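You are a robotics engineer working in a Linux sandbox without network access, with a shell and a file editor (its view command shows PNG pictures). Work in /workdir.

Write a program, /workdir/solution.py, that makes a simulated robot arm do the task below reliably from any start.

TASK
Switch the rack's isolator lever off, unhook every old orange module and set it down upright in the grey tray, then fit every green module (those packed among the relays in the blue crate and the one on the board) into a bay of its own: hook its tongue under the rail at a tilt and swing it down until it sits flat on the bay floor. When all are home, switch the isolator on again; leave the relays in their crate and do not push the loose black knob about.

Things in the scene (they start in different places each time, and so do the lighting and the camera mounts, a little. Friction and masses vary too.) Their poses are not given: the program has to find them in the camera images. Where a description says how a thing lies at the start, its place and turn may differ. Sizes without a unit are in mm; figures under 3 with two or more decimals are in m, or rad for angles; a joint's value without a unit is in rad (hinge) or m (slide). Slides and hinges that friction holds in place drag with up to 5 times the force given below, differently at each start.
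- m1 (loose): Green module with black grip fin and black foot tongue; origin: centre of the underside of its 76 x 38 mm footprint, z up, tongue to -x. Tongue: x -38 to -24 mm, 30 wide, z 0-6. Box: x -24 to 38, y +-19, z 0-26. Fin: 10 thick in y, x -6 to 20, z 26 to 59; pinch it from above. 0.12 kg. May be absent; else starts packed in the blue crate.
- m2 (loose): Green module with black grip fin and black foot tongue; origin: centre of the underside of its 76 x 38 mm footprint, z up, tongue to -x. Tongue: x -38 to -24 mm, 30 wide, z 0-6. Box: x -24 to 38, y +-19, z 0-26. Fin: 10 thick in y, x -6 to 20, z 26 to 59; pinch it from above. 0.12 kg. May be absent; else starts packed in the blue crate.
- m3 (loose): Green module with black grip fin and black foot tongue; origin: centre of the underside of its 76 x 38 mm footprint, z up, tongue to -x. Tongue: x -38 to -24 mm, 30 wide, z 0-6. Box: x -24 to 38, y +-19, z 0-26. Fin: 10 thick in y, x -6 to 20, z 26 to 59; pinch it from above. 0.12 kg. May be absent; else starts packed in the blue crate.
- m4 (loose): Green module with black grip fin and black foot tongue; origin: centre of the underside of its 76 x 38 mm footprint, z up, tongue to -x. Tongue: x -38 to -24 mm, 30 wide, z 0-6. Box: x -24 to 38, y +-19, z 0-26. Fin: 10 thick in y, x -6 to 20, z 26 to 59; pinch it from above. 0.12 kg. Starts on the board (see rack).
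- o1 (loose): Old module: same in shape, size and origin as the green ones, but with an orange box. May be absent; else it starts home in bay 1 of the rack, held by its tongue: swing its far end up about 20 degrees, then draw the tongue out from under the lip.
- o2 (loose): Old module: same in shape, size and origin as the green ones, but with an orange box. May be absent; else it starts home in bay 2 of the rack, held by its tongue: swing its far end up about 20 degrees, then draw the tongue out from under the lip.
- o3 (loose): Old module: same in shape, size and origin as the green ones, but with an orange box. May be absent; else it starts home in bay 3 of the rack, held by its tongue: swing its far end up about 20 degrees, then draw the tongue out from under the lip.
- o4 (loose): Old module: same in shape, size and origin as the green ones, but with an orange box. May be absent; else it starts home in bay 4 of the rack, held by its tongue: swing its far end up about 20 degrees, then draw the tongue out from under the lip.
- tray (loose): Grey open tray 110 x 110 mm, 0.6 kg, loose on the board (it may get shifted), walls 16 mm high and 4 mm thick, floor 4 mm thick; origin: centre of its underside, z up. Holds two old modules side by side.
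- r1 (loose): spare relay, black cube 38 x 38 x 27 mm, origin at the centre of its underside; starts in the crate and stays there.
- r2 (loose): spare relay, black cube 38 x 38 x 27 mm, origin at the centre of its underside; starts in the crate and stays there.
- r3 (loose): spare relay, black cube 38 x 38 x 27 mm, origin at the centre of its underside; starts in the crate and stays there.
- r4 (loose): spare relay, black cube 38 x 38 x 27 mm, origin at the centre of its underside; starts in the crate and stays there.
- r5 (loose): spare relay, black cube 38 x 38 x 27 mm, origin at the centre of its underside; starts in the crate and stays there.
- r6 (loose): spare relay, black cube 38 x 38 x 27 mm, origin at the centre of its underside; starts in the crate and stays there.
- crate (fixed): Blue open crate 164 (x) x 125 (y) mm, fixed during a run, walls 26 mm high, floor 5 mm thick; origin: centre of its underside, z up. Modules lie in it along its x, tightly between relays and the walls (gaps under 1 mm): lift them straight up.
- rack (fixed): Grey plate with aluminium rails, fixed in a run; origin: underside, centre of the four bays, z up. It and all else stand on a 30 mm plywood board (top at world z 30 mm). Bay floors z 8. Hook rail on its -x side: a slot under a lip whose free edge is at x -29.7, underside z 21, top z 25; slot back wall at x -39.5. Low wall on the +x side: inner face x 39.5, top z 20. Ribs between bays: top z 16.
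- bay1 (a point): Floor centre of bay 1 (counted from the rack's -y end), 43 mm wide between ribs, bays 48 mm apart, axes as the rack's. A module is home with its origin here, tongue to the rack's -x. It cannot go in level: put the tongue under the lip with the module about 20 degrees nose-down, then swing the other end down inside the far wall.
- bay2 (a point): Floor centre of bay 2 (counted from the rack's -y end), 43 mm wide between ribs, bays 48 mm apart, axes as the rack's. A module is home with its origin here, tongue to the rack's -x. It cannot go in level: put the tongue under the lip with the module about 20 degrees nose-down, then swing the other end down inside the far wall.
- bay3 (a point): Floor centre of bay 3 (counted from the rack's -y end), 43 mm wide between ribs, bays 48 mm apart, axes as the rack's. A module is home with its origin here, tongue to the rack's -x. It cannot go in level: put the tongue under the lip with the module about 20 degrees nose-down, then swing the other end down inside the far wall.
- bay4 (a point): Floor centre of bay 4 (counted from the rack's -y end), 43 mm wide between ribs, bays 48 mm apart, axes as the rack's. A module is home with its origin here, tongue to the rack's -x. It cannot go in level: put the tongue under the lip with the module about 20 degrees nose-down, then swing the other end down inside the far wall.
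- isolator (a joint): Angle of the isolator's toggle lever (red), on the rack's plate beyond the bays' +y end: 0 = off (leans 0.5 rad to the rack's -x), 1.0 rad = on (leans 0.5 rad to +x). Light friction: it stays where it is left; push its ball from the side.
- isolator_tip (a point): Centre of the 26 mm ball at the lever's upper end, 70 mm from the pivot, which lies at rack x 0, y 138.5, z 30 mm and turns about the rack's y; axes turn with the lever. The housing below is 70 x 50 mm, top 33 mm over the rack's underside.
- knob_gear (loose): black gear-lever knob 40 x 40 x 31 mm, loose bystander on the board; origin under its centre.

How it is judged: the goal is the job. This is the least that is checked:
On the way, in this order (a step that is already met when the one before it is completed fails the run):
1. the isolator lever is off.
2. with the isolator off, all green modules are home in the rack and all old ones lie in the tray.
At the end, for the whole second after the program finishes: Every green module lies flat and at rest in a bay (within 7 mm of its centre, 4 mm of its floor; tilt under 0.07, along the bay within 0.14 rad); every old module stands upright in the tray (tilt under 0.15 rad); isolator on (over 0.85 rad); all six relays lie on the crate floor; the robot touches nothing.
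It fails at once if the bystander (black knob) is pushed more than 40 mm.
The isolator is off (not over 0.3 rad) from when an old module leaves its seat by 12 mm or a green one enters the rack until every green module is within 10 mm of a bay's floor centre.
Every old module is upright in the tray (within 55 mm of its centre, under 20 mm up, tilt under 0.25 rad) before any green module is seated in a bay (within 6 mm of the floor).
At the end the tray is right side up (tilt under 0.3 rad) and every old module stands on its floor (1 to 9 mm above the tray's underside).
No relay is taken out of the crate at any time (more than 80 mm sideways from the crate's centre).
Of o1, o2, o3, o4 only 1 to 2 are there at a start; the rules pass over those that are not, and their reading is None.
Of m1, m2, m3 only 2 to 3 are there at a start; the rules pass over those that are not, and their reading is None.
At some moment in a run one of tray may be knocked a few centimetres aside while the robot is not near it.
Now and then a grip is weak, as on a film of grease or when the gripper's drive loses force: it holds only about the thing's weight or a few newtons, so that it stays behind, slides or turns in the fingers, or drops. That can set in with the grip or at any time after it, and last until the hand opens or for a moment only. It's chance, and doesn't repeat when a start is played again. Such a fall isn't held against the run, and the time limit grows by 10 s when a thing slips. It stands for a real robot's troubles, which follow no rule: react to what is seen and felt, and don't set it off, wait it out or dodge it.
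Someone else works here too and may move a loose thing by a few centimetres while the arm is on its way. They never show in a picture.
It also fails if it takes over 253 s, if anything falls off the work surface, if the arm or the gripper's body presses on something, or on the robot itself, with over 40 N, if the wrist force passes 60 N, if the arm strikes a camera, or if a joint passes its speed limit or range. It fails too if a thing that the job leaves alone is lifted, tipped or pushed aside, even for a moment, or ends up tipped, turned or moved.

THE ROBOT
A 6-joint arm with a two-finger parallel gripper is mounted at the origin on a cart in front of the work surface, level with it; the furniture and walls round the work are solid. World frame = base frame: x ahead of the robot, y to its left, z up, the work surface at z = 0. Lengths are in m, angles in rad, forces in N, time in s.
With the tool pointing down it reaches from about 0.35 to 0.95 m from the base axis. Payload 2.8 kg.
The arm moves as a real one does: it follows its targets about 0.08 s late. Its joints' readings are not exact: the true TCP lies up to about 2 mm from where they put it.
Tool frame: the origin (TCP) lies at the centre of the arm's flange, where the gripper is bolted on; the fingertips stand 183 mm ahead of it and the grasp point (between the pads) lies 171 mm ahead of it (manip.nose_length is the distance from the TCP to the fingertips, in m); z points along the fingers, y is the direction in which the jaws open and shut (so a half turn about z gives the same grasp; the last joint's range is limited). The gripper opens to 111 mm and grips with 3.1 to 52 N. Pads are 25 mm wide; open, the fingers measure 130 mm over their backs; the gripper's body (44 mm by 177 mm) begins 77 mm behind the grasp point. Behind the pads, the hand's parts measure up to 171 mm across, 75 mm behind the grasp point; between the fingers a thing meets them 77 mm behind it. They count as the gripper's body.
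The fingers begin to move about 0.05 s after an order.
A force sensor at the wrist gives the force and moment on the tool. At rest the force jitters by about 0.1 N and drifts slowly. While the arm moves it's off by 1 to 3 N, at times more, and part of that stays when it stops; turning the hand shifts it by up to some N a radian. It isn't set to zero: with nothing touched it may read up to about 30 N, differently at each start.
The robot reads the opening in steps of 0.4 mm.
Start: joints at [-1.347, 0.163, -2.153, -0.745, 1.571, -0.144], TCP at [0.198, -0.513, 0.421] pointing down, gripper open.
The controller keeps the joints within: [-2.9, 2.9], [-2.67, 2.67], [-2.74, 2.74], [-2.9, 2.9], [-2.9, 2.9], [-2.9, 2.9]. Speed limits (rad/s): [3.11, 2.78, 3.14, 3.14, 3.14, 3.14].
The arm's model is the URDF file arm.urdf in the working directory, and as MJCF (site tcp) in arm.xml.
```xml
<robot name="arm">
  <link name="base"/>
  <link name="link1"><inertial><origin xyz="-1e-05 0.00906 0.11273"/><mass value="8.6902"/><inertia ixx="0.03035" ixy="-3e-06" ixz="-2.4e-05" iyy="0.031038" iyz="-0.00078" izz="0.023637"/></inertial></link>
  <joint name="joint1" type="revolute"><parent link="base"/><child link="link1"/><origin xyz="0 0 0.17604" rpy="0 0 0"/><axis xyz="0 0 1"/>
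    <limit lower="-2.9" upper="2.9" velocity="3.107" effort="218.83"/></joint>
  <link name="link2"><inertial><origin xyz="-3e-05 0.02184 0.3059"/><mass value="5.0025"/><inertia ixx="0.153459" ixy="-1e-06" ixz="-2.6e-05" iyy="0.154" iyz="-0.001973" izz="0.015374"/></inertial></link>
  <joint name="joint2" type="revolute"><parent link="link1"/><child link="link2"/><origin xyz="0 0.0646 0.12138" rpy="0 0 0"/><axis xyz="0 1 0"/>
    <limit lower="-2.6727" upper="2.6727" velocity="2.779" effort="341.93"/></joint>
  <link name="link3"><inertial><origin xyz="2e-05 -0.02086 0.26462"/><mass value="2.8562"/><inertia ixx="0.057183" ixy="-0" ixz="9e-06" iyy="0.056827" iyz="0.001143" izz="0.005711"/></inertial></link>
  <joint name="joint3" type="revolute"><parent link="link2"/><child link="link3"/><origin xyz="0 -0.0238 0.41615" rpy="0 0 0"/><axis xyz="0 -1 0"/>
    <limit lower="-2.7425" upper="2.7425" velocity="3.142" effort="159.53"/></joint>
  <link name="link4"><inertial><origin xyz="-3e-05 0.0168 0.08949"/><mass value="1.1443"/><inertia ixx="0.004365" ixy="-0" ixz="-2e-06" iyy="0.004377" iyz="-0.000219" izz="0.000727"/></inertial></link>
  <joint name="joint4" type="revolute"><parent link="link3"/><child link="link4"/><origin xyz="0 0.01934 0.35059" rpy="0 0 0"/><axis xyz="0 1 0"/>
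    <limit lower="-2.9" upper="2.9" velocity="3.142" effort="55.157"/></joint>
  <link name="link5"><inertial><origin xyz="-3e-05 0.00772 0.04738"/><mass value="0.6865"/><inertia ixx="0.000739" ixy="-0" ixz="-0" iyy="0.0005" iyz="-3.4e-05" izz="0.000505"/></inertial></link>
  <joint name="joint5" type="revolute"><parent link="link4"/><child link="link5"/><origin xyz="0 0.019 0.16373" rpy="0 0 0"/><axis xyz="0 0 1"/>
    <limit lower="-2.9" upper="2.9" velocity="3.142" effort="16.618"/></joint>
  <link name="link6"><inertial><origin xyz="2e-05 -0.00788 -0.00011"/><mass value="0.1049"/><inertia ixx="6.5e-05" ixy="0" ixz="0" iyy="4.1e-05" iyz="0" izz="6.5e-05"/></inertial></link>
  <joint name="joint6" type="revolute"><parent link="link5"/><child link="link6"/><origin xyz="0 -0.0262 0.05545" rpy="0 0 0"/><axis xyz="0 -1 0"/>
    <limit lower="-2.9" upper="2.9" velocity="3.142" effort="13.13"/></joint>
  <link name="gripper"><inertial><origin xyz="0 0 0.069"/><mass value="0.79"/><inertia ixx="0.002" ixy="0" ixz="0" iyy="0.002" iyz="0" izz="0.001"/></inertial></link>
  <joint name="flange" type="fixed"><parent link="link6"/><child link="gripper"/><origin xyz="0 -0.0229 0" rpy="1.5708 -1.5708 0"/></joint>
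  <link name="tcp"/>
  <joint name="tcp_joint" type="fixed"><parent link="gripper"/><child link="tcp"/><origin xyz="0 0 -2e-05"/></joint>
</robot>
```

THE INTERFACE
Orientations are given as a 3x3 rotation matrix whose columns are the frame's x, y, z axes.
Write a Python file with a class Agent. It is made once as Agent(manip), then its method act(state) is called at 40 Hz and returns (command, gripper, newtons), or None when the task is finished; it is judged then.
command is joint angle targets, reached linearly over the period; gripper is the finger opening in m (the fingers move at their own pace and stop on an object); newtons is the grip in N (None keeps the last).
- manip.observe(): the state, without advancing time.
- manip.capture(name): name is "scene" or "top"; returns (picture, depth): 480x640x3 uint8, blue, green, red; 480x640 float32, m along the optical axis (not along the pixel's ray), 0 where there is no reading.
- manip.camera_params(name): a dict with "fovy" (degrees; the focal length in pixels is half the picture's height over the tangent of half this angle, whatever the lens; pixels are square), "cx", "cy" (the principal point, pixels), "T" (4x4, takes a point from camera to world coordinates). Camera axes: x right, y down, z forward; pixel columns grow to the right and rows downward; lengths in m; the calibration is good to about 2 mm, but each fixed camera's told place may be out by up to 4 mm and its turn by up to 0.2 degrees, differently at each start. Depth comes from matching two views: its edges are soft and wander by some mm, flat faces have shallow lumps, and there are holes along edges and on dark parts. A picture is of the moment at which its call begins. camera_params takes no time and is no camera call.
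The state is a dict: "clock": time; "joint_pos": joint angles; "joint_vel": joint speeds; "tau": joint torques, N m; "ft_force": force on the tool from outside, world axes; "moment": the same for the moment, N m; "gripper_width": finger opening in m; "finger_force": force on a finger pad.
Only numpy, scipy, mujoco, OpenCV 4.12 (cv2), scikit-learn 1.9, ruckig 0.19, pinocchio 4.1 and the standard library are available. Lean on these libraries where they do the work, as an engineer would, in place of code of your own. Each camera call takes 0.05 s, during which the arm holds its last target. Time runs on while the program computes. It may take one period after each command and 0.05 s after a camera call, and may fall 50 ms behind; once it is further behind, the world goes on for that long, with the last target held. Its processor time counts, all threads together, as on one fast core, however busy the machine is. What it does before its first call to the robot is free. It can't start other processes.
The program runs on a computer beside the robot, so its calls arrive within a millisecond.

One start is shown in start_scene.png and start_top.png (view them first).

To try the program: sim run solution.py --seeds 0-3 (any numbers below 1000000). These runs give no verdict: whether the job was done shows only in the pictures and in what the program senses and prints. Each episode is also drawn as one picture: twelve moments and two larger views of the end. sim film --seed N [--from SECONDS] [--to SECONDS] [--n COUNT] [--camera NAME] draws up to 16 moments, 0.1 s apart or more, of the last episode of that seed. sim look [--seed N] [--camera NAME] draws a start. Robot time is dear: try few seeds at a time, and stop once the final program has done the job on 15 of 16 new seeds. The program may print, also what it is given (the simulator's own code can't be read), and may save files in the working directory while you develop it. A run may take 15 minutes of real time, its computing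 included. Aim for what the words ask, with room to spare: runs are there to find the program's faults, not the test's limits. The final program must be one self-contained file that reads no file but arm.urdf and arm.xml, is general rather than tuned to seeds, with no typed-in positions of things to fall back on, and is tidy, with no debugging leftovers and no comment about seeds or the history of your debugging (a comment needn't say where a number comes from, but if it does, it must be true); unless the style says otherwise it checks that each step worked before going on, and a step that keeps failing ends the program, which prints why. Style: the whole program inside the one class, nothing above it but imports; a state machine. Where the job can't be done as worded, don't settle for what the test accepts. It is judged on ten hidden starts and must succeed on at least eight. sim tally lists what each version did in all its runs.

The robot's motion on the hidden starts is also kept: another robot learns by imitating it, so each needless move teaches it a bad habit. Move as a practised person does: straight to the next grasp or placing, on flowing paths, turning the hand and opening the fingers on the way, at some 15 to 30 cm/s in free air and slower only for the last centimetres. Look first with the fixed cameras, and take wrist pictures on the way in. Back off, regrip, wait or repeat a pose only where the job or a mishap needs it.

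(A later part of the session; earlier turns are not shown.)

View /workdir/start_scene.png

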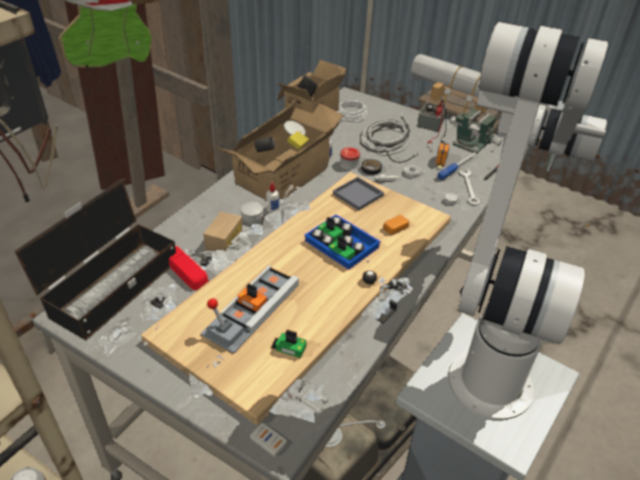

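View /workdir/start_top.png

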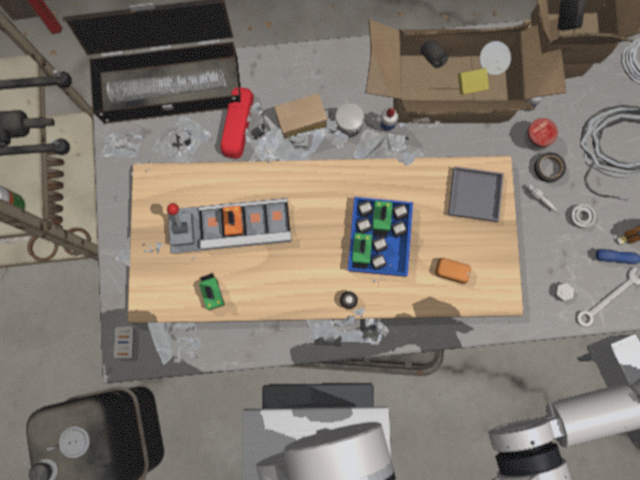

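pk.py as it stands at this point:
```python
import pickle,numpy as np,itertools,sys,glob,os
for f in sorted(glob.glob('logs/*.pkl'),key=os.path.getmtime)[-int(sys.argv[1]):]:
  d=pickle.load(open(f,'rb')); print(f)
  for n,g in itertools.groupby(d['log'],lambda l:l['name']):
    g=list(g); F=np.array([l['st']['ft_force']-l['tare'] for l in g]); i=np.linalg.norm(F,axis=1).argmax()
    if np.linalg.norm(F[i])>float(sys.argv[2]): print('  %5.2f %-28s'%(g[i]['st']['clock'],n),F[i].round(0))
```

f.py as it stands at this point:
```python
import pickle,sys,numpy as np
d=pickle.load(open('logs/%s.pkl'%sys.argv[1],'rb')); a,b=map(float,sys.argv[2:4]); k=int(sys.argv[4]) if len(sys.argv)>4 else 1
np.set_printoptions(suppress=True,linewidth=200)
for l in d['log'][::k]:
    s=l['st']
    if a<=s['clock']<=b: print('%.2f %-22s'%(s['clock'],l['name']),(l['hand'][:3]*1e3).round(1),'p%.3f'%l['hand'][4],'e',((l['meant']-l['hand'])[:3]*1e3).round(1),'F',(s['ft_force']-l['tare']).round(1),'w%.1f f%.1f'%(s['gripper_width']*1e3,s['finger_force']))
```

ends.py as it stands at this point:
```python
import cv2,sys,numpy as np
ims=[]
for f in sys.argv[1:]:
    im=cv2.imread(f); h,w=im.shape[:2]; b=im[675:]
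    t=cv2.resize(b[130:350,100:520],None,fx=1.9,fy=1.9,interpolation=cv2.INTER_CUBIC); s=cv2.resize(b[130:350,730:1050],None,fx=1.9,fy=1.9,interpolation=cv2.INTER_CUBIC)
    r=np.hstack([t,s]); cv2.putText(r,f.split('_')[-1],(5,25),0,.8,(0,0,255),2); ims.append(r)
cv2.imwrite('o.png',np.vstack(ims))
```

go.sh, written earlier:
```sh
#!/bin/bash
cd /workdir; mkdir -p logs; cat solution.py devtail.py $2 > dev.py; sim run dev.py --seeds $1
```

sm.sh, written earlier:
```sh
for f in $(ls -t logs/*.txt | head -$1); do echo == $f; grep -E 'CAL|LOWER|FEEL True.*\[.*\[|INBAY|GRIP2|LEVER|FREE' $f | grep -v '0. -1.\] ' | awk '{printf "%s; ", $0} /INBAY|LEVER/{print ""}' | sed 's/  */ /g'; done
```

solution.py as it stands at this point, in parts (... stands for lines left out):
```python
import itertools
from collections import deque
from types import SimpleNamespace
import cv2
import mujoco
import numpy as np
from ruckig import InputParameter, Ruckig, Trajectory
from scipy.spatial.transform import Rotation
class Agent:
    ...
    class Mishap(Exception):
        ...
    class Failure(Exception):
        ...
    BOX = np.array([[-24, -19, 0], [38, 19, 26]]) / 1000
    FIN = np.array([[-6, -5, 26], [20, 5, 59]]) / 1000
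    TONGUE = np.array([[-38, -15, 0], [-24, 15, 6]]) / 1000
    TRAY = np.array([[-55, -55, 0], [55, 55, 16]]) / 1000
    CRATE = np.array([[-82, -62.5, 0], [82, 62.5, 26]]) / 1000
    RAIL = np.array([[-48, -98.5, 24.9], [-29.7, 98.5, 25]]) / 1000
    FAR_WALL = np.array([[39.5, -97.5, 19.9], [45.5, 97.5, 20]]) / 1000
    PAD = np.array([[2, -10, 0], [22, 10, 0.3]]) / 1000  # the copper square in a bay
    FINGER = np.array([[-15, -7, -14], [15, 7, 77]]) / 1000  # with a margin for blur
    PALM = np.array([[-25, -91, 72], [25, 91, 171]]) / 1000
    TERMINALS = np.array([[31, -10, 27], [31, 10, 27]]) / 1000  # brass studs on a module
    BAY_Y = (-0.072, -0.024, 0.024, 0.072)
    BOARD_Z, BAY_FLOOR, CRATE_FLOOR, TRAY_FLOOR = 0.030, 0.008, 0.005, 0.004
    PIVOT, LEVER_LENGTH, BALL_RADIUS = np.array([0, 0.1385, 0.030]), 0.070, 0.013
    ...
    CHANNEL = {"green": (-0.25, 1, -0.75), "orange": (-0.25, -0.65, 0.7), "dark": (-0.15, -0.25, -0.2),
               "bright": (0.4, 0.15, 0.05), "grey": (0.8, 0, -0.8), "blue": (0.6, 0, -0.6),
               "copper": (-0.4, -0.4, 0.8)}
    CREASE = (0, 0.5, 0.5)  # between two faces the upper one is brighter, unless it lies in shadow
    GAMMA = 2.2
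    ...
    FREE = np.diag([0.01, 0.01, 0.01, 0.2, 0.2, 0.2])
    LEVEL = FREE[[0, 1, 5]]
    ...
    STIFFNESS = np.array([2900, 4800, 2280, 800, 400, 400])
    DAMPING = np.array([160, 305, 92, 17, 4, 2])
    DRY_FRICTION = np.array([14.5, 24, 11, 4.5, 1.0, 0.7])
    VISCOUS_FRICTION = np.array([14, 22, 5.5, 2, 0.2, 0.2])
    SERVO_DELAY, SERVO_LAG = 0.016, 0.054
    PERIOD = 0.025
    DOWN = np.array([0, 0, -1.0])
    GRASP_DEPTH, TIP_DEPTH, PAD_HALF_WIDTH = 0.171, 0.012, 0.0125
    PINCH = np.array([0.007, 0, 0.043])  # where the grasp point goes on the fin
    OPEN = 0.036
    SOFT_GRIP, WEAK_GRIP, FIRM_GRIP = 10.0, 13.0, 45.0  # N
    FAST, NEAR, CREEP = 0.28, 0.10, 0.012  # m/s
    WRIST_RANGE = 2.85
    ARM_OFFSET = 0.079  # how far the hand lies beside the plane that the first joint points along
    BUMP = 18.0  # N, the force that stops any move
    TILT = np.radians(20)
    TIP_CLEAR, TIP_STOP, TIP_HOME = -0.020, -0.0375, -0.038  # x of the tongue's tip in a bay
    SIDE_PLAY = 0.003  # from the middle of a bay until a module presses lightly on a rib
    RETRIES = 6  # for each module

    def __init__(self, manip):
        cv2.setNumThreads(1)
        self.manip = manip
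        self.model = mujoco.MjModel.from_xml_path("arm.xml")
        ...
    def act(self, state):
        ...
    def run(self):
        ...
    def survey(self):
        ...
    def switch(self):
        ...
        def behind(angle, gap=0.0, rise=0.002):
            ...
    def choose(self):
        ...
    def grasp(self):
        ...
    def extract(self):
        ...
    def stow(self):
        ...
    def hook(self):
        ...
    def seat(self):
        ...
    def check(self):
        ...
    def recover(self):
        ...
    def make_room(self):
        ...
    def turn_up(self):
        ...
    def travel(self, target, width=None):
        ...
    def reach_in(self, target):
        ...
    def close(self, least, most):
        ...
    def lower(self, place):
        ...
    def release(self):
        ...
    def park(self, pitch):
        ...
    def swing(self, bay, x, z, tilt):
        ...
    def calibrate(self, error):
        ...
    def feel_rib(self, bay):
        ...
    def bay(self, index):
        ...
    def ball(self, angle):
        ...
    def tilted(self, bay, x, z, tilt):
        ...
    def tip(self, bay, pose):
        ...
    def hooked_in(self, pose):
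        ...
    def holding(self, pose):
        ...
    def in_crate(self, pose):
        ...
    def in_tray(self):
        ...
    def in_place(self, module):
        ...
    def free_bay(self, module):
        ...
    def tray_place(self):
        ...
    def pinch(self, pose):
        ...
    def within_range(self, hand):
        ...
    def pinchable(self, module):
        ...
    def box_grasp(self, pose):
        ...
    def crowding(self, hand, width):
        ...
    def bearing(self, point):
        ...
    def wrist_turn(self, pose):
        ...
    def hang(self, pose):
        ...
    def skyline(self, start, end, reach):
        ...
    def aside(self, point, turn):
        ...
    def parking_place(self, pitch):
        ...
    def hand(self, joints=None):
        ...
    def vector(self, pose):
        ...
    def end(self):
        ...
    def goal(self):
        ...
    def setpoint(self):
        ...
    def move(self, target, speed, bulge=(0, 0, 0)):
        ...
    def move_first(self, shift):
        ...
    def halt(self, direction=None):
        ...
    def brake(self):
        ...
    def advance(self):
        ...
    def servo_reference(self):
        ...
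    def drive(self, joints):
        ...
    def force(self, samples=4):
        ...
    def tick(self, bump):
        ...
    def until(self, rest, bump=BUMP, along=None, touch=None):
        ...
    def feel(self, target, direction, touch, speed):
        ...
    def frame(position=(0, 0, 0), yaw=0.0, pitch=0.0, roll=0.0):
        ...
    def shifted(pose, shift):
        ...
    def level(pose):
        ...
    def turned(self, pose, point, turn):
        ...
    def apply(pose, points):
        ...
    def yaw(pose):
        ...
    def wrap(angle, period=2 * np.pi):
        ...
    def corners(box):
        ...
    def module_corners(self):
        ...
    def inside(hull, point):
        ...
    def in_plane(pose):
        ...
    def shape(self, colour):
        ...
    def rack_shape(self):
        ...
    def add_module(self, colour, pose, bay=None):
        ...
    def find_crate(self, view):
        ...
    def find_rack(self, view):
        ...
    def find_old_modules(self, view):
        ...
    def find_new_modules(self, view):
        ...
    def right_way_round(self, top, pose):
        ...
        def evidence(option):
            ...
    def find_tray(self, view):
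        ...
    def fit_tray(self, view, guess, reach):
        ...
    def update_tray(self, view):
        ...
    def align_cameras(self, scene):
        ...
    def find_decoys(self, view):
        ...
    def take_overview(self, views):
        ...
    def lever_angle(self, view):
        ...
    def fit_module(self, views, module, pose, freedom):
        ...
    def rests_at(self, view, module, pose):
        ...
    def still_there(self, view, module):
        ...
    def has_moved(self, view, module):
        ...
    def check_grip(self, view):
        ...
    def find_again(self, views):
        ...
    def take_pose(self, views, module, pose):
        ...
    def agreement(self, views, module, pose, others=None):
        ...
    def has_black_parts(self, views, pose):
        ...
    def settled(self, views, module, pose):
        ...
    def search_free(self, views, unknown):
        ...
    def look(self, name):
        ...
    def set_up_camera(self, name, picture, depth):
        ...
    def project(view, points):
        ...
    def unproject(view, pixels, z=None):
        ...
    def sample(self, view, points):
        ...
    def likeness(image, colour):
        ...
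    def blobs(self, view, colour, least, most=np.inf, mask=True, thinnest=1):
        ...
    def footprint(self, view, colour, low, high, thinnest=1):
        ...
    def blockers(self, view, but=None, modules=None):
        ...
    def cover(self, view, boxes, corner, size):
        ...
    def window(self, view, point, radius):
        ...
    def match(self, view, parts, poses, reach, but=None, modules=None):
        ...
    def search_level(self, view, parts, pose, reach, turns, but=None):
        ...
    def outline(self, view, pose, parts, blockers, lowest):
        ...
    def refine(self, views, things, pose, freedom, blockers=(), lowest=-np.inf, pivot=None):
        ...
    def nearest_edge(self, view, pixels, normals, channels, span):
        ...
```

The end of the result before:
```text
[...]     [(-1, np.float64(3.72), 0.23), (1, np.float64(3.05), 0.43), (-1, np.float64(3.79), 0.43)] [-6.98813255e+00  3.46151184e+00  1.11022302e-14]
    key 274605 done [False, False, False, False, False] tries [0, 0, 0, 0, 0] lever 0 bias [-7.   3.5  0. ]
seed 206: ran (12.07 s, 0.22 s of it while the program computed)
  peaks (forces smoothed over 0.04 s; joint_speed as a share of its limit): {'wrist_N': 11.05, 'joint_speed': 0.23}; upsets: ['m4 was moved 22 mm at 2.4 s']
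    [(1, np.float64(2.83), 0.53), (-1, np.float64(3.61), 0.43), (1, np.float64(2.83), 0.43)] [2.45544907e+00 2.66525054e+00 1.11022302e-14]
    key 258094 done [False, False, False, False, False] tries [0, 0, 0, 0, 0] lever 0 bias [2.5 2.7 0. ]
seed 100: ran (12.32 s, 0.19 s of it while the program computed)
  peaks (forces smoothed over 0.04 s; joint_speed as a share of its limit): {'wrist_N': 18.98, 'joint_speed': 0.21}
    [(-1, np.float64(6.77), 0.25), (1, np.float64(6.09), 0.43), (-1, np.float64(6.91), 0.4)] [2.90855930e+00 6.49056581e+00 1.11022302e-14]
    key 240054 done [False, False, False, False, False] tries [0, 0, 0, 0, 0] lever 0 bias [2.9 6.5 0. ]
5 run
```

```bash
cd /workdir && sed -i 's/SIDE_PLAY = 0.003 /SIDE_PLAY = 0.0026 /' solution.py && ./go.sh 600,309; bash sm.sh 2; python pk.py 2 16; sed -n '/    def grasp/,/    def stow/p' solution.py; awk 'length>120{print FNR" "length}' solution.py
```

```text
seed 600: ran (55.43 s, 0.31 s of it while the program computed)
  peaks (forces smoothed over 0.04 s; joint_speed as a share of its limit): {'wrist_N': 11.43, 'joint_speed': 0.58}; upsets: ['tray knocked at 53.5 s']
  printed:
    key 264130 done [np.True_, True, True, True, True] tries [0, 0, 0, 0, 0] lever 1 bias [7. 2. 0.]
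seed 309: ran (57.71 s, 1.76 s of it while the program computed)
  peaks (forces smoothed over 0.04 s; joint_speed as a share of its limit): {'wrist_N': 19.06, 'joint_speed': 0.73}; upsets: ['tray knocked at 16.7 s']
  printed:
    23.1 s, seat: the tongue did not meet the back of the slot where it should.
    key 274605 done [np.True_, True, True, True, True] tries [0, 0, 0, 0, 1] lever 1 bias [-7.1  3.   0. ]
seed 309 drawn, picture: /workdir/pics/film_192_309.png
seed 600 drawn, picture: /workdir/pics/film_192_600.png
2 run
== logs/274605.txt
6.69 LEVER 0.02; 
6.69 CAL [-0.54 -0.536 0. ] [-6.787 -0.831 0. ]; 9.62 CAL [-6.787 -0.831 0. ] [-6.97 3.051 0. ]; 13.57 GRIP2 [ -6.809 0. -42.902] 0.0; 15.17 LOWER 0.082; 19.77 GRIP2 [ -6.544 -0. -43.052] 0.0; 21.64 LOWER -3.506; 25.47 FREE [ 0.473 0.167 0.037 0.062 0.007 -0.013]; 31.00 GRIP2 [ -7.41 -0. -43.047] -0.0; 32.62 LOWER -0.507; 33.58 FEEL True [-0.999 -0.047 -0. ] [-38.173 -0.191 0.981]; 35.35 INBAY True [-0.725 1.412] 0.871; 
40.00 GRIP2 [ -7.883 0. -42.997] 0.0; 41.65 LOWER -0.777; 42.67 FEEL True [-0.999 -0.047 -0. ] [-3.8985e+01 -1.0000e-03 1.0430e+00]; 44.45 INBAY True [-0.954 1.429] 0.871; 
47.98 GRIP2 [ -7.685 0. -43.045] -0.0; 49.62 LOWER -0.671; 50.60 FEEL True [-0.999 -0.047 -0. ] [-38.658 0.092 0.898]; 52.38 INBAY True [-0.436 0.215] 0.857; 
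56.23 LEVER 1.03; 
56.23 CAL [-6.97 3.051 0. ] [-7.082 3.046 0. ]; == logs/264130.txt
6.39 LEVER 0.01; 
6.39 CAL [ 3.836 -1.001 0. ] [ 7.439 -0.439 0. ]; 9.64 CAL [ 7.439 -0.439 0. ] [7.049 2.057 0. ]; 13.47 GRIP2 [ -6.804 0. -43.137] -0.0; 15.07 LOWER 0.03; 19.79 GRIP2 [ -6.004 -0. -43.076] -0.0; 21.39 LOWER -0.086; 22.27 FEEL True [-0.988 -0.154 -0. ] [-37.078 -0.403 1.315]; 24.04 INBAY True [0.448 0.538] 0.8; 
28.79 GRIP2 [ -5.725 0. -43.046] -0.0; 30.37 LOWER 0.078; 31.22 FEEL True [-0.988 -0.154 -0. ] [-36.932 0.284 0.98 ]; 32.99 INBAY True [0.263 0.878] 0.706; 
37.77 GRIP2 [ -6.386 -0. -42.977] -0.0; 39.37 LOWER -0.085; 40.27 FEEL True [-0.988 -0.154 -0. ] [-37.445 -0.275 1.245]; 42.04 INBAY True [0.334 0.901] 0.714; 
45.87 GRIP2 [ -6.074 0. -42.868] -0.0; 47.44 LOWER 0.163; 48.32 FEEL True [-0.988 -0.154 -0. ] [-37.018 -0.24 1.319]; 50.09 INBAY True [ 0.426 -0.347] 0.667; 
53.97 LEVER 1.05; 
53.97 CAL [7.049 2.057 0. ] [6.994 2.048 0. ]; logs/264130.pkl
  53.22 switch                       [-11.  -4.  13.]
logs/274605.pkl
   9.09 grasp/close                  [-5. 11. 14.]
  55.48 switch                       [-17.  -3.  19.]
    def grasp(self):
        """Pinches the module's fin after a last look on the way in; one on the board is looked for first."""
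        module = self.module
        if not module.tries and module.pose[2, 3] < self.BOARD_Z + 0.001:
            self.has_moved(self.look("scene"), module)
        for _ in range(3):
            yield from self.travel(self.within_range(self.pinch(module.pose)), width=self.OPEN)
            moved = self.has_moved(self.look("scene"), module)
            if moved is None and not module.tries:
                raise self.Mishap("the module is not where it was")
            if not moved:
                break
        target = self.pinch(module.pose)
        yield from self.reach_in(self.within_range(target))
        yield from self.close(0.0085, 0.0125)
        short = self.apply(np.linalg.inv(self.hand()), target[:3, 3]) * (1, 0, 1)
        self.grip = self.frame(short) @ np.linalg.inv(target) @ module.pose
        module.bay = self.hooked_in(module.pose)
        return self.extract

    def extract(self):
        """Frees the module from under the rack's lip, if it is there; anything else lifts straight up."""
        bay, roll = self.module.bay, self.module.pose[2, 1]
        if bay is not None:
            if self.level(self.module.pose) and not any(module.done for module in self.modules):
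                yield from self.feel_rib(bay)
            elif self.landed_high and abs(roll) > 0.1:  # it was set down on the rib at its higher side
                self.calibrate(-np.sign(roll) * 0.002 * self.rack[:3, 1])
            x = self.tip(bay, self.goal() @ self.grip)[0]
            self.swing(bay, max(x, self.TIP_HOME) + 0.002, 0.0018, self.TILT)
            yield from self.until(0.004)
            if self.module.colour == "green":
                return self.seat
            self.move(self.holding(self.tilted(bay, self.TIP_CLEAR, 0.002, self.TILT)), self.NEAR)
            yield from self.until(0.005)
        return self.stow if self.module.colour == "orange" else self.hook

    def stow(self):
```

```bash
cd /workdir && python f.py 274605 17.6 23 10 | cut -c1-140; md5sum solution.py; sim run solution.py --seeds 700-703 && python ends.py $(ls -t pics/film_*_70[0-3].png | head -4 | sort -t_ -k3)
```

View /workdir/o.png

```text
17.77 grasp/close            [ 516.5 -167.5   78. ] p0.000 e [0.1 0.2 0.1] F [-1.   0.5 -0.1] w19.9 f0.0
18.02 hook/travel            [ 516.5 -167.5   78.1] p0.000 e [ 0.1  0.2 -0. ] F [-0.9  0.1  1.2] w9.7 f45.0
18.27 hook/travel            [ 516.5 -167.5   93.5] p0.000 e [ 0.2  0.2 -0.3] F [-0.1  0.7 -0.6] w10.1 f17.0
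18.52 hook/travel            [ 515.8 -163.7  132.8] p0.002 e [ 0.7 -0.8  1.4] F [-2.4  0.8 -1.3] w10.1 f17.0
18.77 hook/travel            [ 513.9 -127.1  148.3] p-0.011 e [ 0.1 -0.4 -0.7] F [-1.3 -1.1  0.7] w10.1 f17.0
19.02 hook/travel            [509.3 -59.9 147.7] p-0.027 e [ 0.3 -0.1  0.1] F [-0.7 -0.1 -0.7] w10.1 f17.0
19.27 hook/travel            [504.5  10.1 147.4] p-0.045 e [ 0.4 -0.3  0.4] F [-1.3 -0.9 -0.7] w10.1 f17.0
19.52 hook/travel            [499.9  79.7 147.9] p-0.064 e [ 0.3 -0.1 -0.1] F [-1.3  0.2 -1.5] w10.1 f17.0
19.77 hook/lower/lower       [495.4 143.2 147.8] p-0.080 e [ 0.4  0.2 -0. ] F [-0.1  1.1 -0.4] w10.1 f17.0
20.07 hook/lower/lower       [492.7 167.8 143.3] p-0.112 e [-0.1  0.2  0.9] F [-0.5  1.  -0.8] w10.1 f17.0
20.32 hook/lower/lower       [486.1 169.1 126.8] p-0.272 e [-1.1 -0.4 -2.9] F [ 0.4 -0.3  0.5] w10.1 f17.0
20.57 hook/lower/lower       [480.2 168.4 110.5] p-0.345 e [ 0.1 -0.   1.3] F [-0.1 -0.7  1.1] w10.1 f17.0
20.82 hook/lower/lower       [480.8 168.4 103.5] p-0.351 e [-0.7 -0.  -0.5] F [ 0.1 -0.5  1.4] w10.1 f17.0
21.07 hook/lower/lower/feel/feel [480.5 168.3  96.9] p-0.350 e [-0.4  0.1  0.2] F [-0.1 -0.2  1. ] w10.1 f17.0
21.32 hook/lower/lower/feel/feel [480.5 168.3  94.1] p-0.350 e [-0.5  0.1  0. ] F [ 0.3 -0.3  1. ] w10.1 f17.0
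21.57 hook/lower/lower/feel/feel [480.5 168.3  91. ] p-0.350 e [-0.5  0.1  0. ] F [-0.  -0.7  1.6] w10.1 f17.0
21.82 seat                   [478.9 168.2  89.5] p-0.347 e [0.5 0.2 1.5] F [ 1.1 -0.3  3.6] w10.1 f17.0
22.07 seat                   [470.5 168.1  91.4] p-0.349 e [ 0.5 -0.1 -0.2] F [ 0.5 -0.1  1.5] w10.1 f17.0
22.32 seat/feel/feel         [465.3 167.6  91.2] p-0.349 e [0.3 0.1 0.2] F [1.3 0.3 2.9] w10.1 f17.0
22.57 seat/feel/feel         [462.3 167.6  91.3] p-0.349 e [ 0.3 -0.   0. ] F [1.7 0.9 2.9] w9.7 f17.0
22.82 seat/feel/feel         [459.2 167.6  91.3] p-0.349 e [ 0.4 -0.2  0.1] F [ 1.5 -0.8  2.5] w9.7 f17.0
630aa01f057b98c98f3393b016324fe0  solution.py
seed 700: ran (60.58 s, 4.43 s of it while the program computed)
  peaks (forces smoothed over 0.04 s; joint_speed as a share of its limit): {'wrist_N': 16.08, 'joint_speed': 0.61}; upsets: ['m4 was moved 31 mm at 2.0 s', 'tray knocked at 21.1 s']
  printed:
    32.2 s, seat: the tongue did not meet the back of the slot where it should.
seed 701: ran (57.21 s, 0.21 s of it while the program computed)
  peaks (forces smoothed over 0.04 s; joint_speed as a share of its limit): {'wrist_N': 12.86, 'joint_speed': 0.59}; upsets: ['m4 was moved 23 mm at 2.4 s', 'tray knocked at 43.0 s']
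seed 702: ran (46.78 s, 0.21 s of it while the program computed)
  peaks (forces smoothed over 0.04 s; joint_speed as a share of its limit): {'wrist_N': 16.19, 'joint_speed': 0.62}; upsets: ['tray knocked at 10.0 s']
seed 703: ran (57.78 s, 1.62 s of it while the program computed)
  peaks (forces smoothed over 0.04 s; joint_speed as a share of its limit): {'wrist_N': 11.49, 'joint_speed': 0.67}
  printed:
    23.2 s, seat: the tongue did not meet the back of the slot where it should.
seed 700 drawn, picture: /workdir/pics/film_196_700.png
seed 701 drawn, picture: /workdir/pics/film_196_701.png
seed 702 drawn, picture: /workdir/pics/film_196_702.png
seed 703 drawn, picture: /workdir/pics/film_196_703.png
4 run
```

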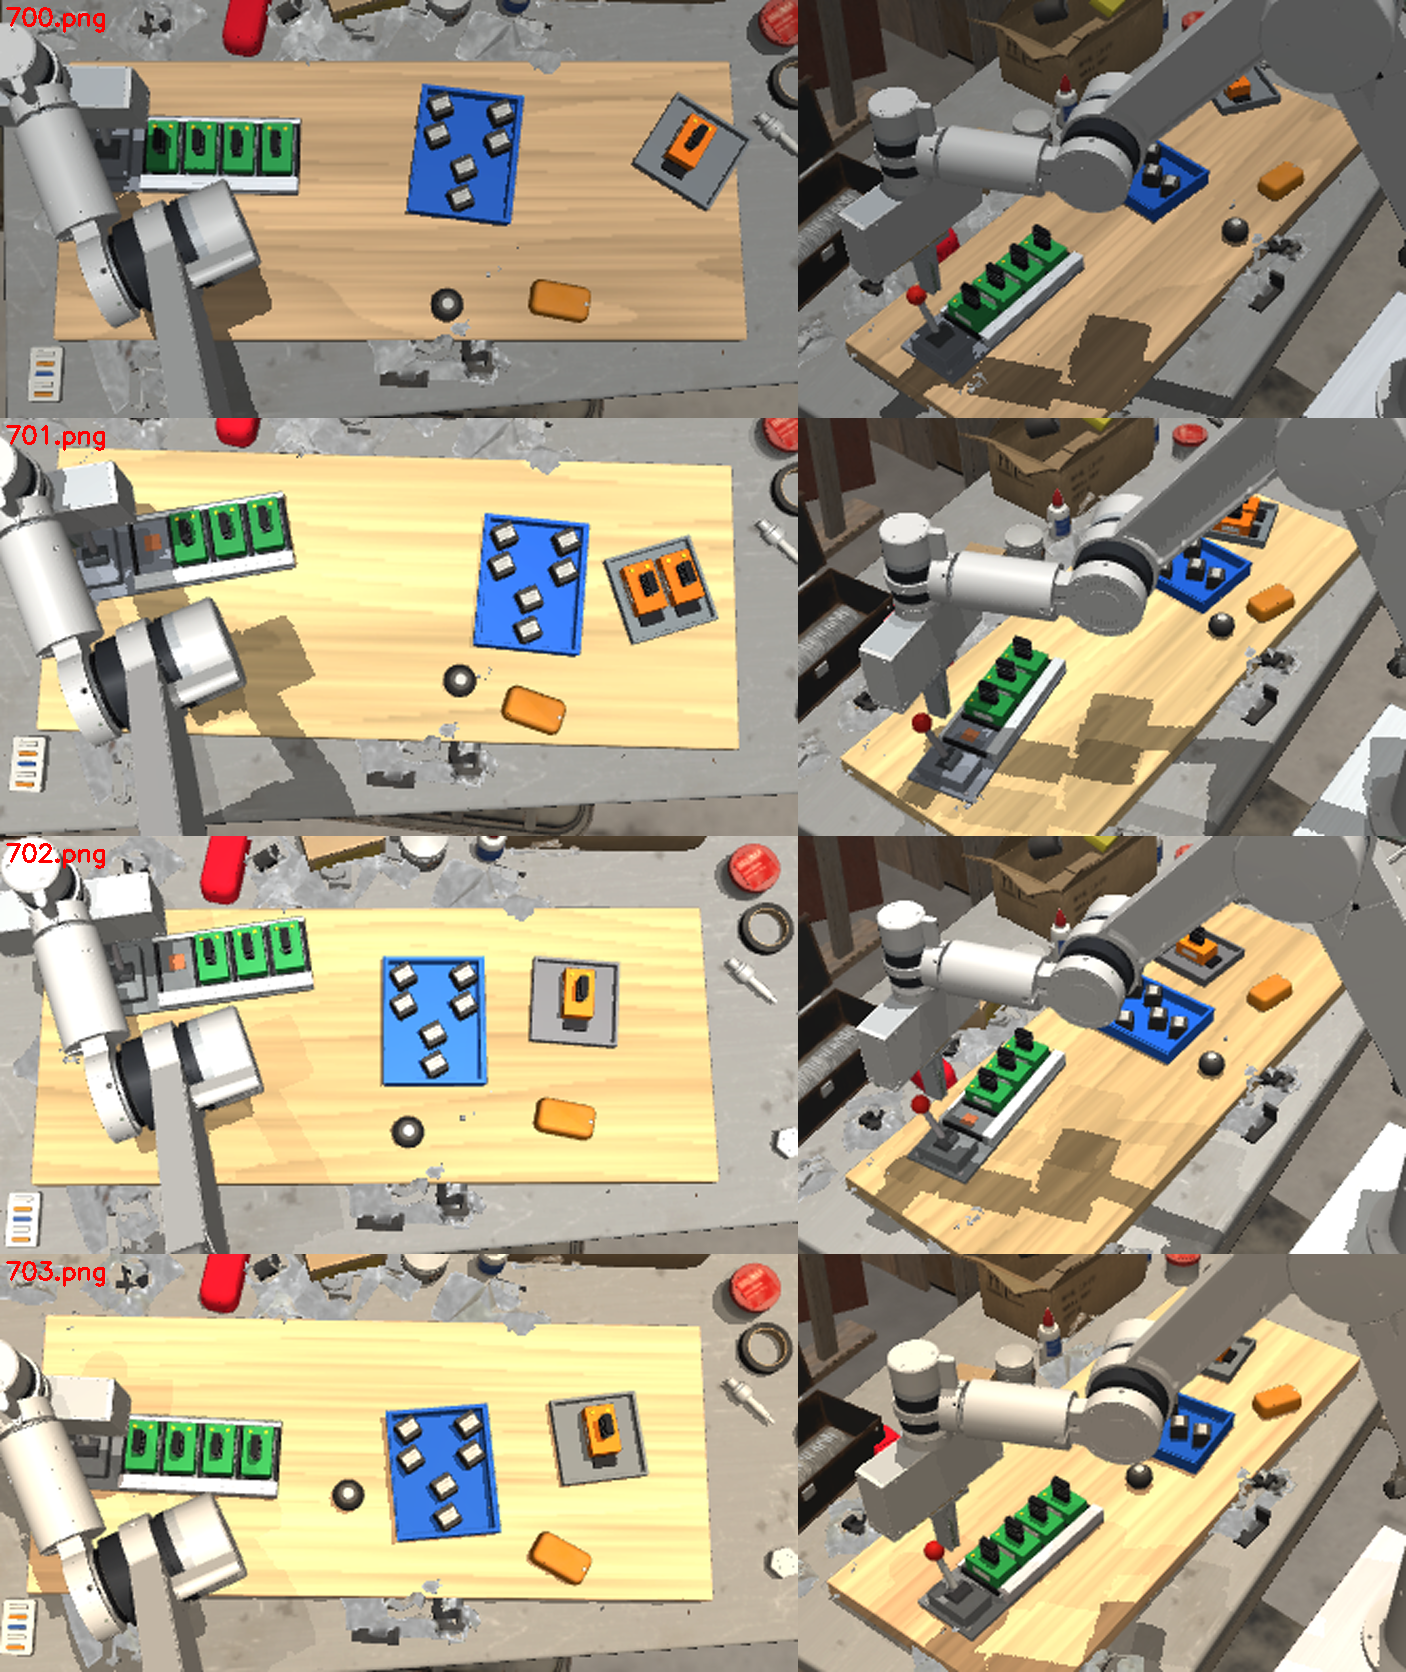

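```bash
cd /workdir && sim run solution.py --seeds 704-707 && python ends.py $(ls -t pics/film_*_70[4-7].png | head -4 | sort -t_ -k3)
```

View /workdir/o.png

```text
seed 704: ran (59.19 s, 0.19 s of it while the program computed)
  peaks (forces smoothed over 0.04 s; joint_speed as a share of its limit): {'wrist_N': 14.6, 'joint_speed': 0.6}; upsets: ['m4 was moved 15 mm at 2.4 s', 'tray knocked at 30.9 s']
  printed:
    36.6 s, hook: the grip went weak on lifting.
seed 705: ran (55.58 s, 5.63 s of it while the program computed)
  peaks (forces smoothed over 0.04 s; joint_speed as a share of its limit): {'wrist_N': 15.25, 'joint_speed': 0.64}; upsets: ['m4 was moved 32 mm at 2.4 s', 'tray knocked at 33.6 s']
  printed:
    31.4 s, seat: the tongue did not meet the back of the slot where it should.
    45.5 s, seat: the tongue did not meet the back of the slot where it should.
seed 706: ran (61.53 s, 4.55 s of it while the program computed)
  peaks (forces smoothed over 0.04 s; joint_speed as a share of its limit): {'wrist_N': 20.37, 'joint_speed': 0.74}; upsets: ['tray knocked at 32.3 s']
  printed:
    23.0 s, seat: the tongue did not meet the back of the slot where it should.
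    33.6 s, seat: the tongue did not meet the back of the slot where it should.
    43.9 s, seat: the tongue did not meet the back of the slot where it should.
seed 707: ran (45.83 s, 0.18 s of it while the program computed)
  peaks (forces smoothed over 0.04 s; joint_speed as a share of its limit): {'wrist_N': 15.75, 'joint_speed': 0.65}; upsets: ['tray knocked at 43.0 s']
seed 704 drawn, picture: /workdir/pics/film_200_704.png
seed 705 drawn, picture: /workdir/pics/film_200_705.png
seed 706 drawn, picture: /workdir/pics/film_200_706.png
seed 707 drawn, picture: /workdir/pics/film_200_707.png
4 run
```

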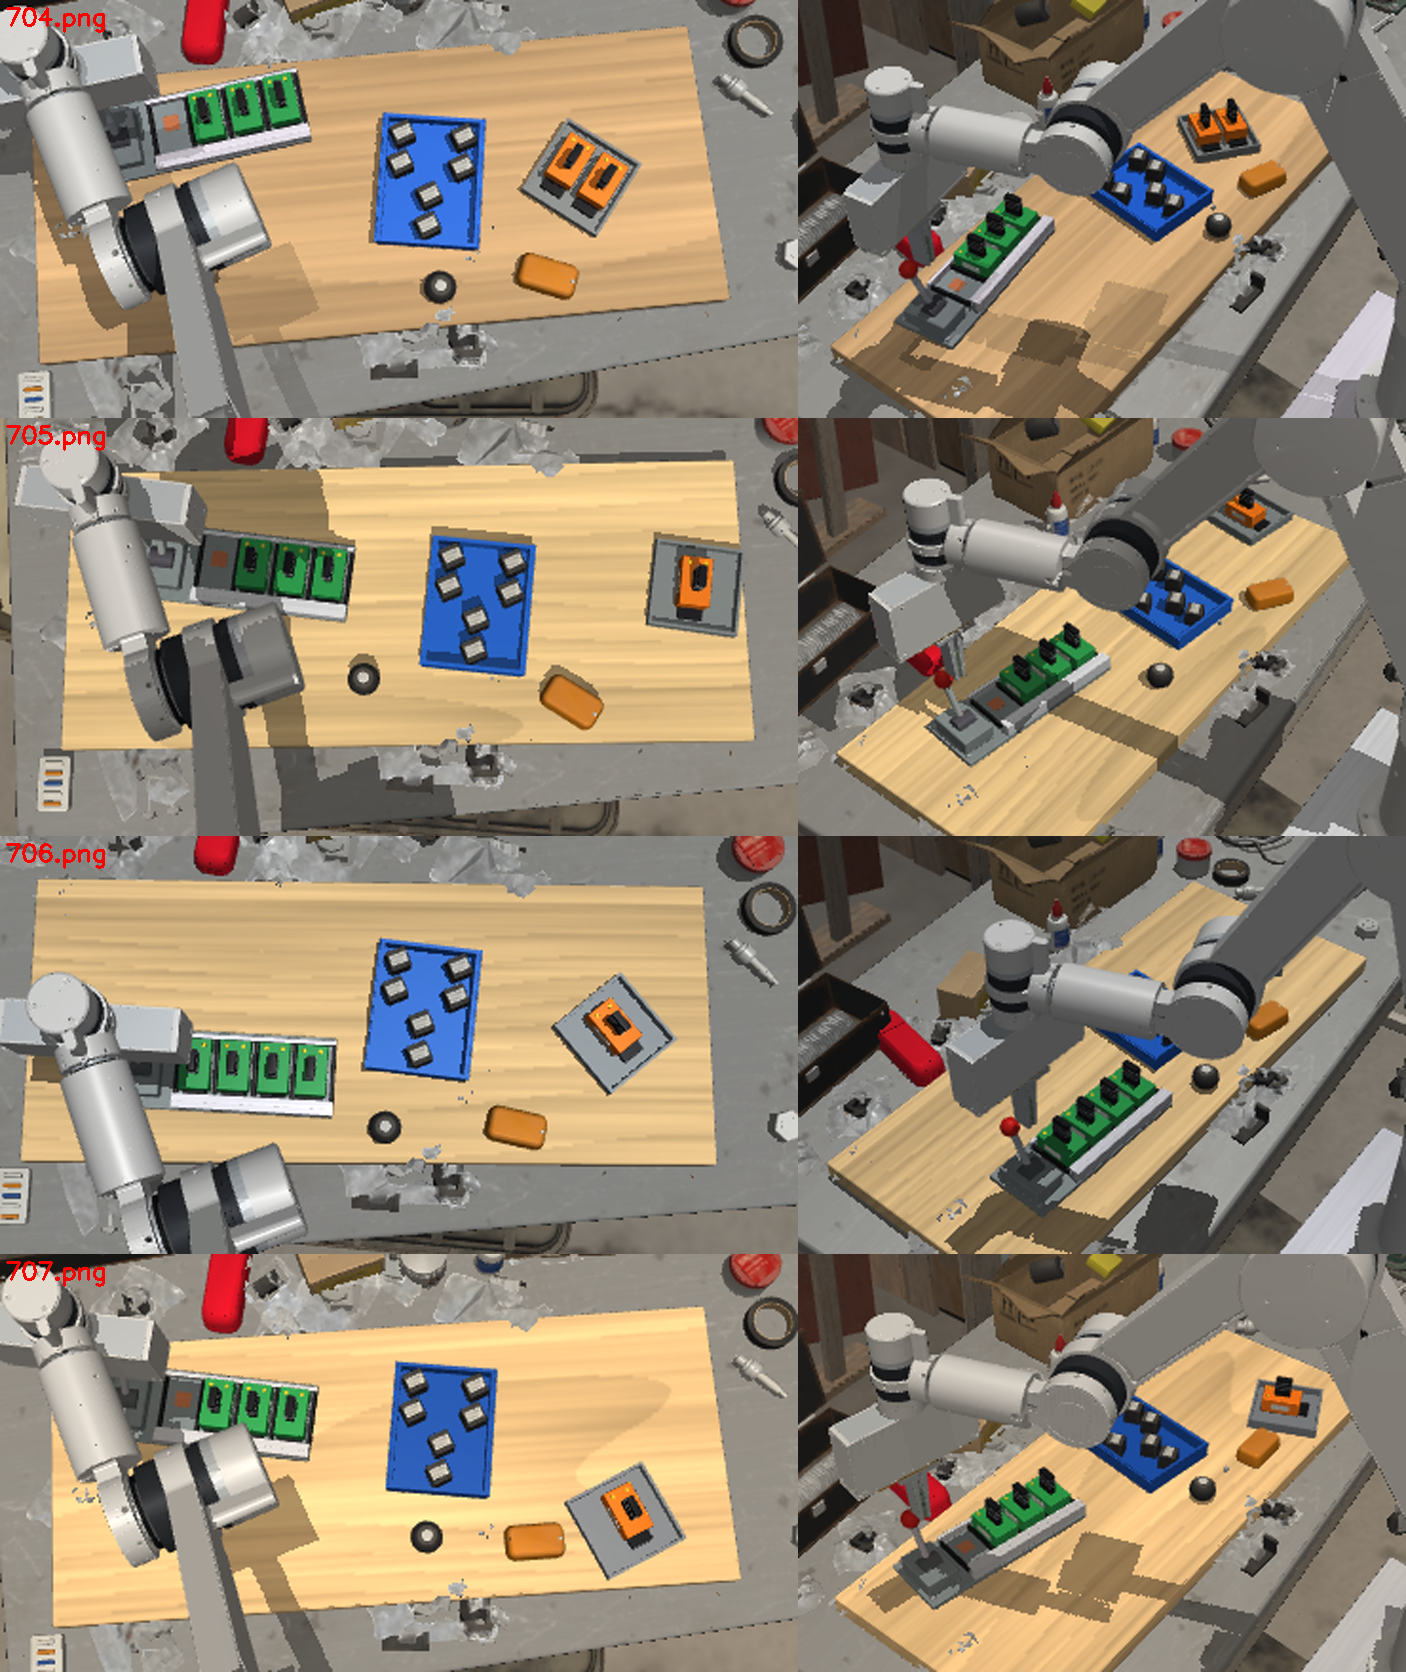

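```bash
cd /workdir && ./go.sh 706; bash sm.sh 1; python - <<'E'
import pickle,glob,os,numpy as np
for f in sorted(glob.glob('logs/*.pkl'),key=os.path.getmtime):
    d=pickle.load(open(f,'rb')); L=d['log']; o=[]
    for n in d['notes']:
        if 'LOWER' in n:
            t=float(n.split()[0]); l=min(L,key=lambda l:abs(l['st']['clock']-t+.05))
            if 'hook' in l['name']: o.append('%.1f/%.0f'%(float(n.split()[-1]),l['st']['finger_force']))
    if o: print(f,o)
E
```

```text
seed 706: ran (73.67 s, 3.39 s of it while the program computed)
  peaks (forces smoothed over 0.04 s; joint_speed as a share of its limit): {'wrist_N': 19.81, 'joint_speed': 0.74}; upsets: ['tray knocked at 32.3 s']
  printed:
    21.2 s, seat: the hand met something.
    36.8 s, seat: the hand met something.
    45.6 s, seat: the tongue did not meet the back of the slot where it should.
    55.8 s, seat: the tongue did not meet the back of the slot where it should.
    key 277834 done [np.True_, True, True, True, True] tries [0, 1, 2, 1, 0] lever 1 bias [-3.9  2.5  0. ]
seed 706 drawn, picture: /workdir/pics/film_201_706.png
1 run
== logs/277834.txt
6.41 LEVER 0.01; 
6.41 CAL [-1.649 1.19 0. ] [-4.362 1.318 0. ]; 9.01 CAL [-4.362 1.318 0. ] [-4.307 2.489 0. ]; 13.13 GRIP2 [ -6.058 0. -43.002] -0.0; 14.73 LOWER 0.109; 19.41 GRIP2 [ -6.393 -0. -43.025] 0.0; 21.06 LOWER -0.675; 29.31 FEEL True [-0.999 0.047 -0. ] [-38.234 0.167 1.042]; 31.08 INBAY True [-0.562 0.875] 0.686; 
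35.03 GRIP2 [ -4.89 0. -40.617] 0.095; 36.66 LOWER -1.333; 47.93 FREE [ 0.451 0.094 0.039 -0.024 0.013 -0.041]; 52.75 GRIP2 [ -6.163 0. -42.979] -0.0; 54.38 LOWER -0.472; 58.15 FREE [ 0.448 0.048 0.036 -0.031 0.019 -0.008]; 64.01 GRIP2 [ -6.801 -0. -42.97 ] 0.0; 65.63 LOWER -0.263; 66.51 FEEL True [-0.999 0.047 -0. ] [-3.7352e+01 2.1000e-02 1.0040e+00]; 68.28 INBAY True [-0.57 -0.806] 0.667; 
72.18 LEVER 1.0; 
72.18 CAL [-4.307 2.489 0. ] [-3.924 2.471 0. ]; logs/272104.pkl ['-0.6/45', '3.8/45', '-2.0/45']
logs/269854.pkl ['-1.0/45', '-1.0/45', '-0.8/45', '-1.3/45']
logs/256623.pkl ['1.8/45', '1.9/45', '1.6/45']
logs/272106.pkl ['-0.5/45', '-0.4/45', '-0.6/45', '-0.5/45']
logs/273884.pkl ['-1.0/45', '-1.0/45', '-1.0/45']
logs/247675.pkl ['-1.0/45', '-1.0/45', '-0.8/45', '-0.6/45']
logs/273927.pkl ['-0.7/45', '-0.3/45', '4.4/45']
logs/256339.pkl ['-0.9/45', '-6.1/41', '-0.8/45', '-0.8/45']
logs/249683.pkl ['-0.7/45', '-0.5/45', '-0.9/45']
logs/271462.pkl ['-0.4/45', '-6.3/32']
logs/244010.pkl ['-0.5/45', '-0.5/45', '-0.5/45']
logs/247714.pkl ['-0.1/45', '-0.4/45', '-0.0/45', '-0.5/45']
logs/253318.pkl ['-5.0/20', '-0.7/45', '-0.9/45', '-0.6/45']
logs/249424.pkl ['-0.5/45', '-0.4/45', '-5.2/28']
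logs/262760.pkl ['-0.4/45', '-0.4/45', '-0.6/45']
logs/261136.pkl ['-0.4/45', '-0.3/45', '-0.4/45']
logs/276111.pkl ['-0.7/45', '-0.8/45', '-3.2/45']
logs/255037.pkl ['-0.6/45', '-0.6/45', '-0.5/45', '-0.7/45']
logs/264130.pkl ['-0.1/45', '0.1/45', '-0.1/45', '0.2/45']
logs/274605.pkl ['-3.5/17', '-0.5/45', '-0.8/45', '-0.7/45']
logs/277834.pkl ['-0.7/45', '-1.3/45', '-0.5/45', '-0.3/45']
```

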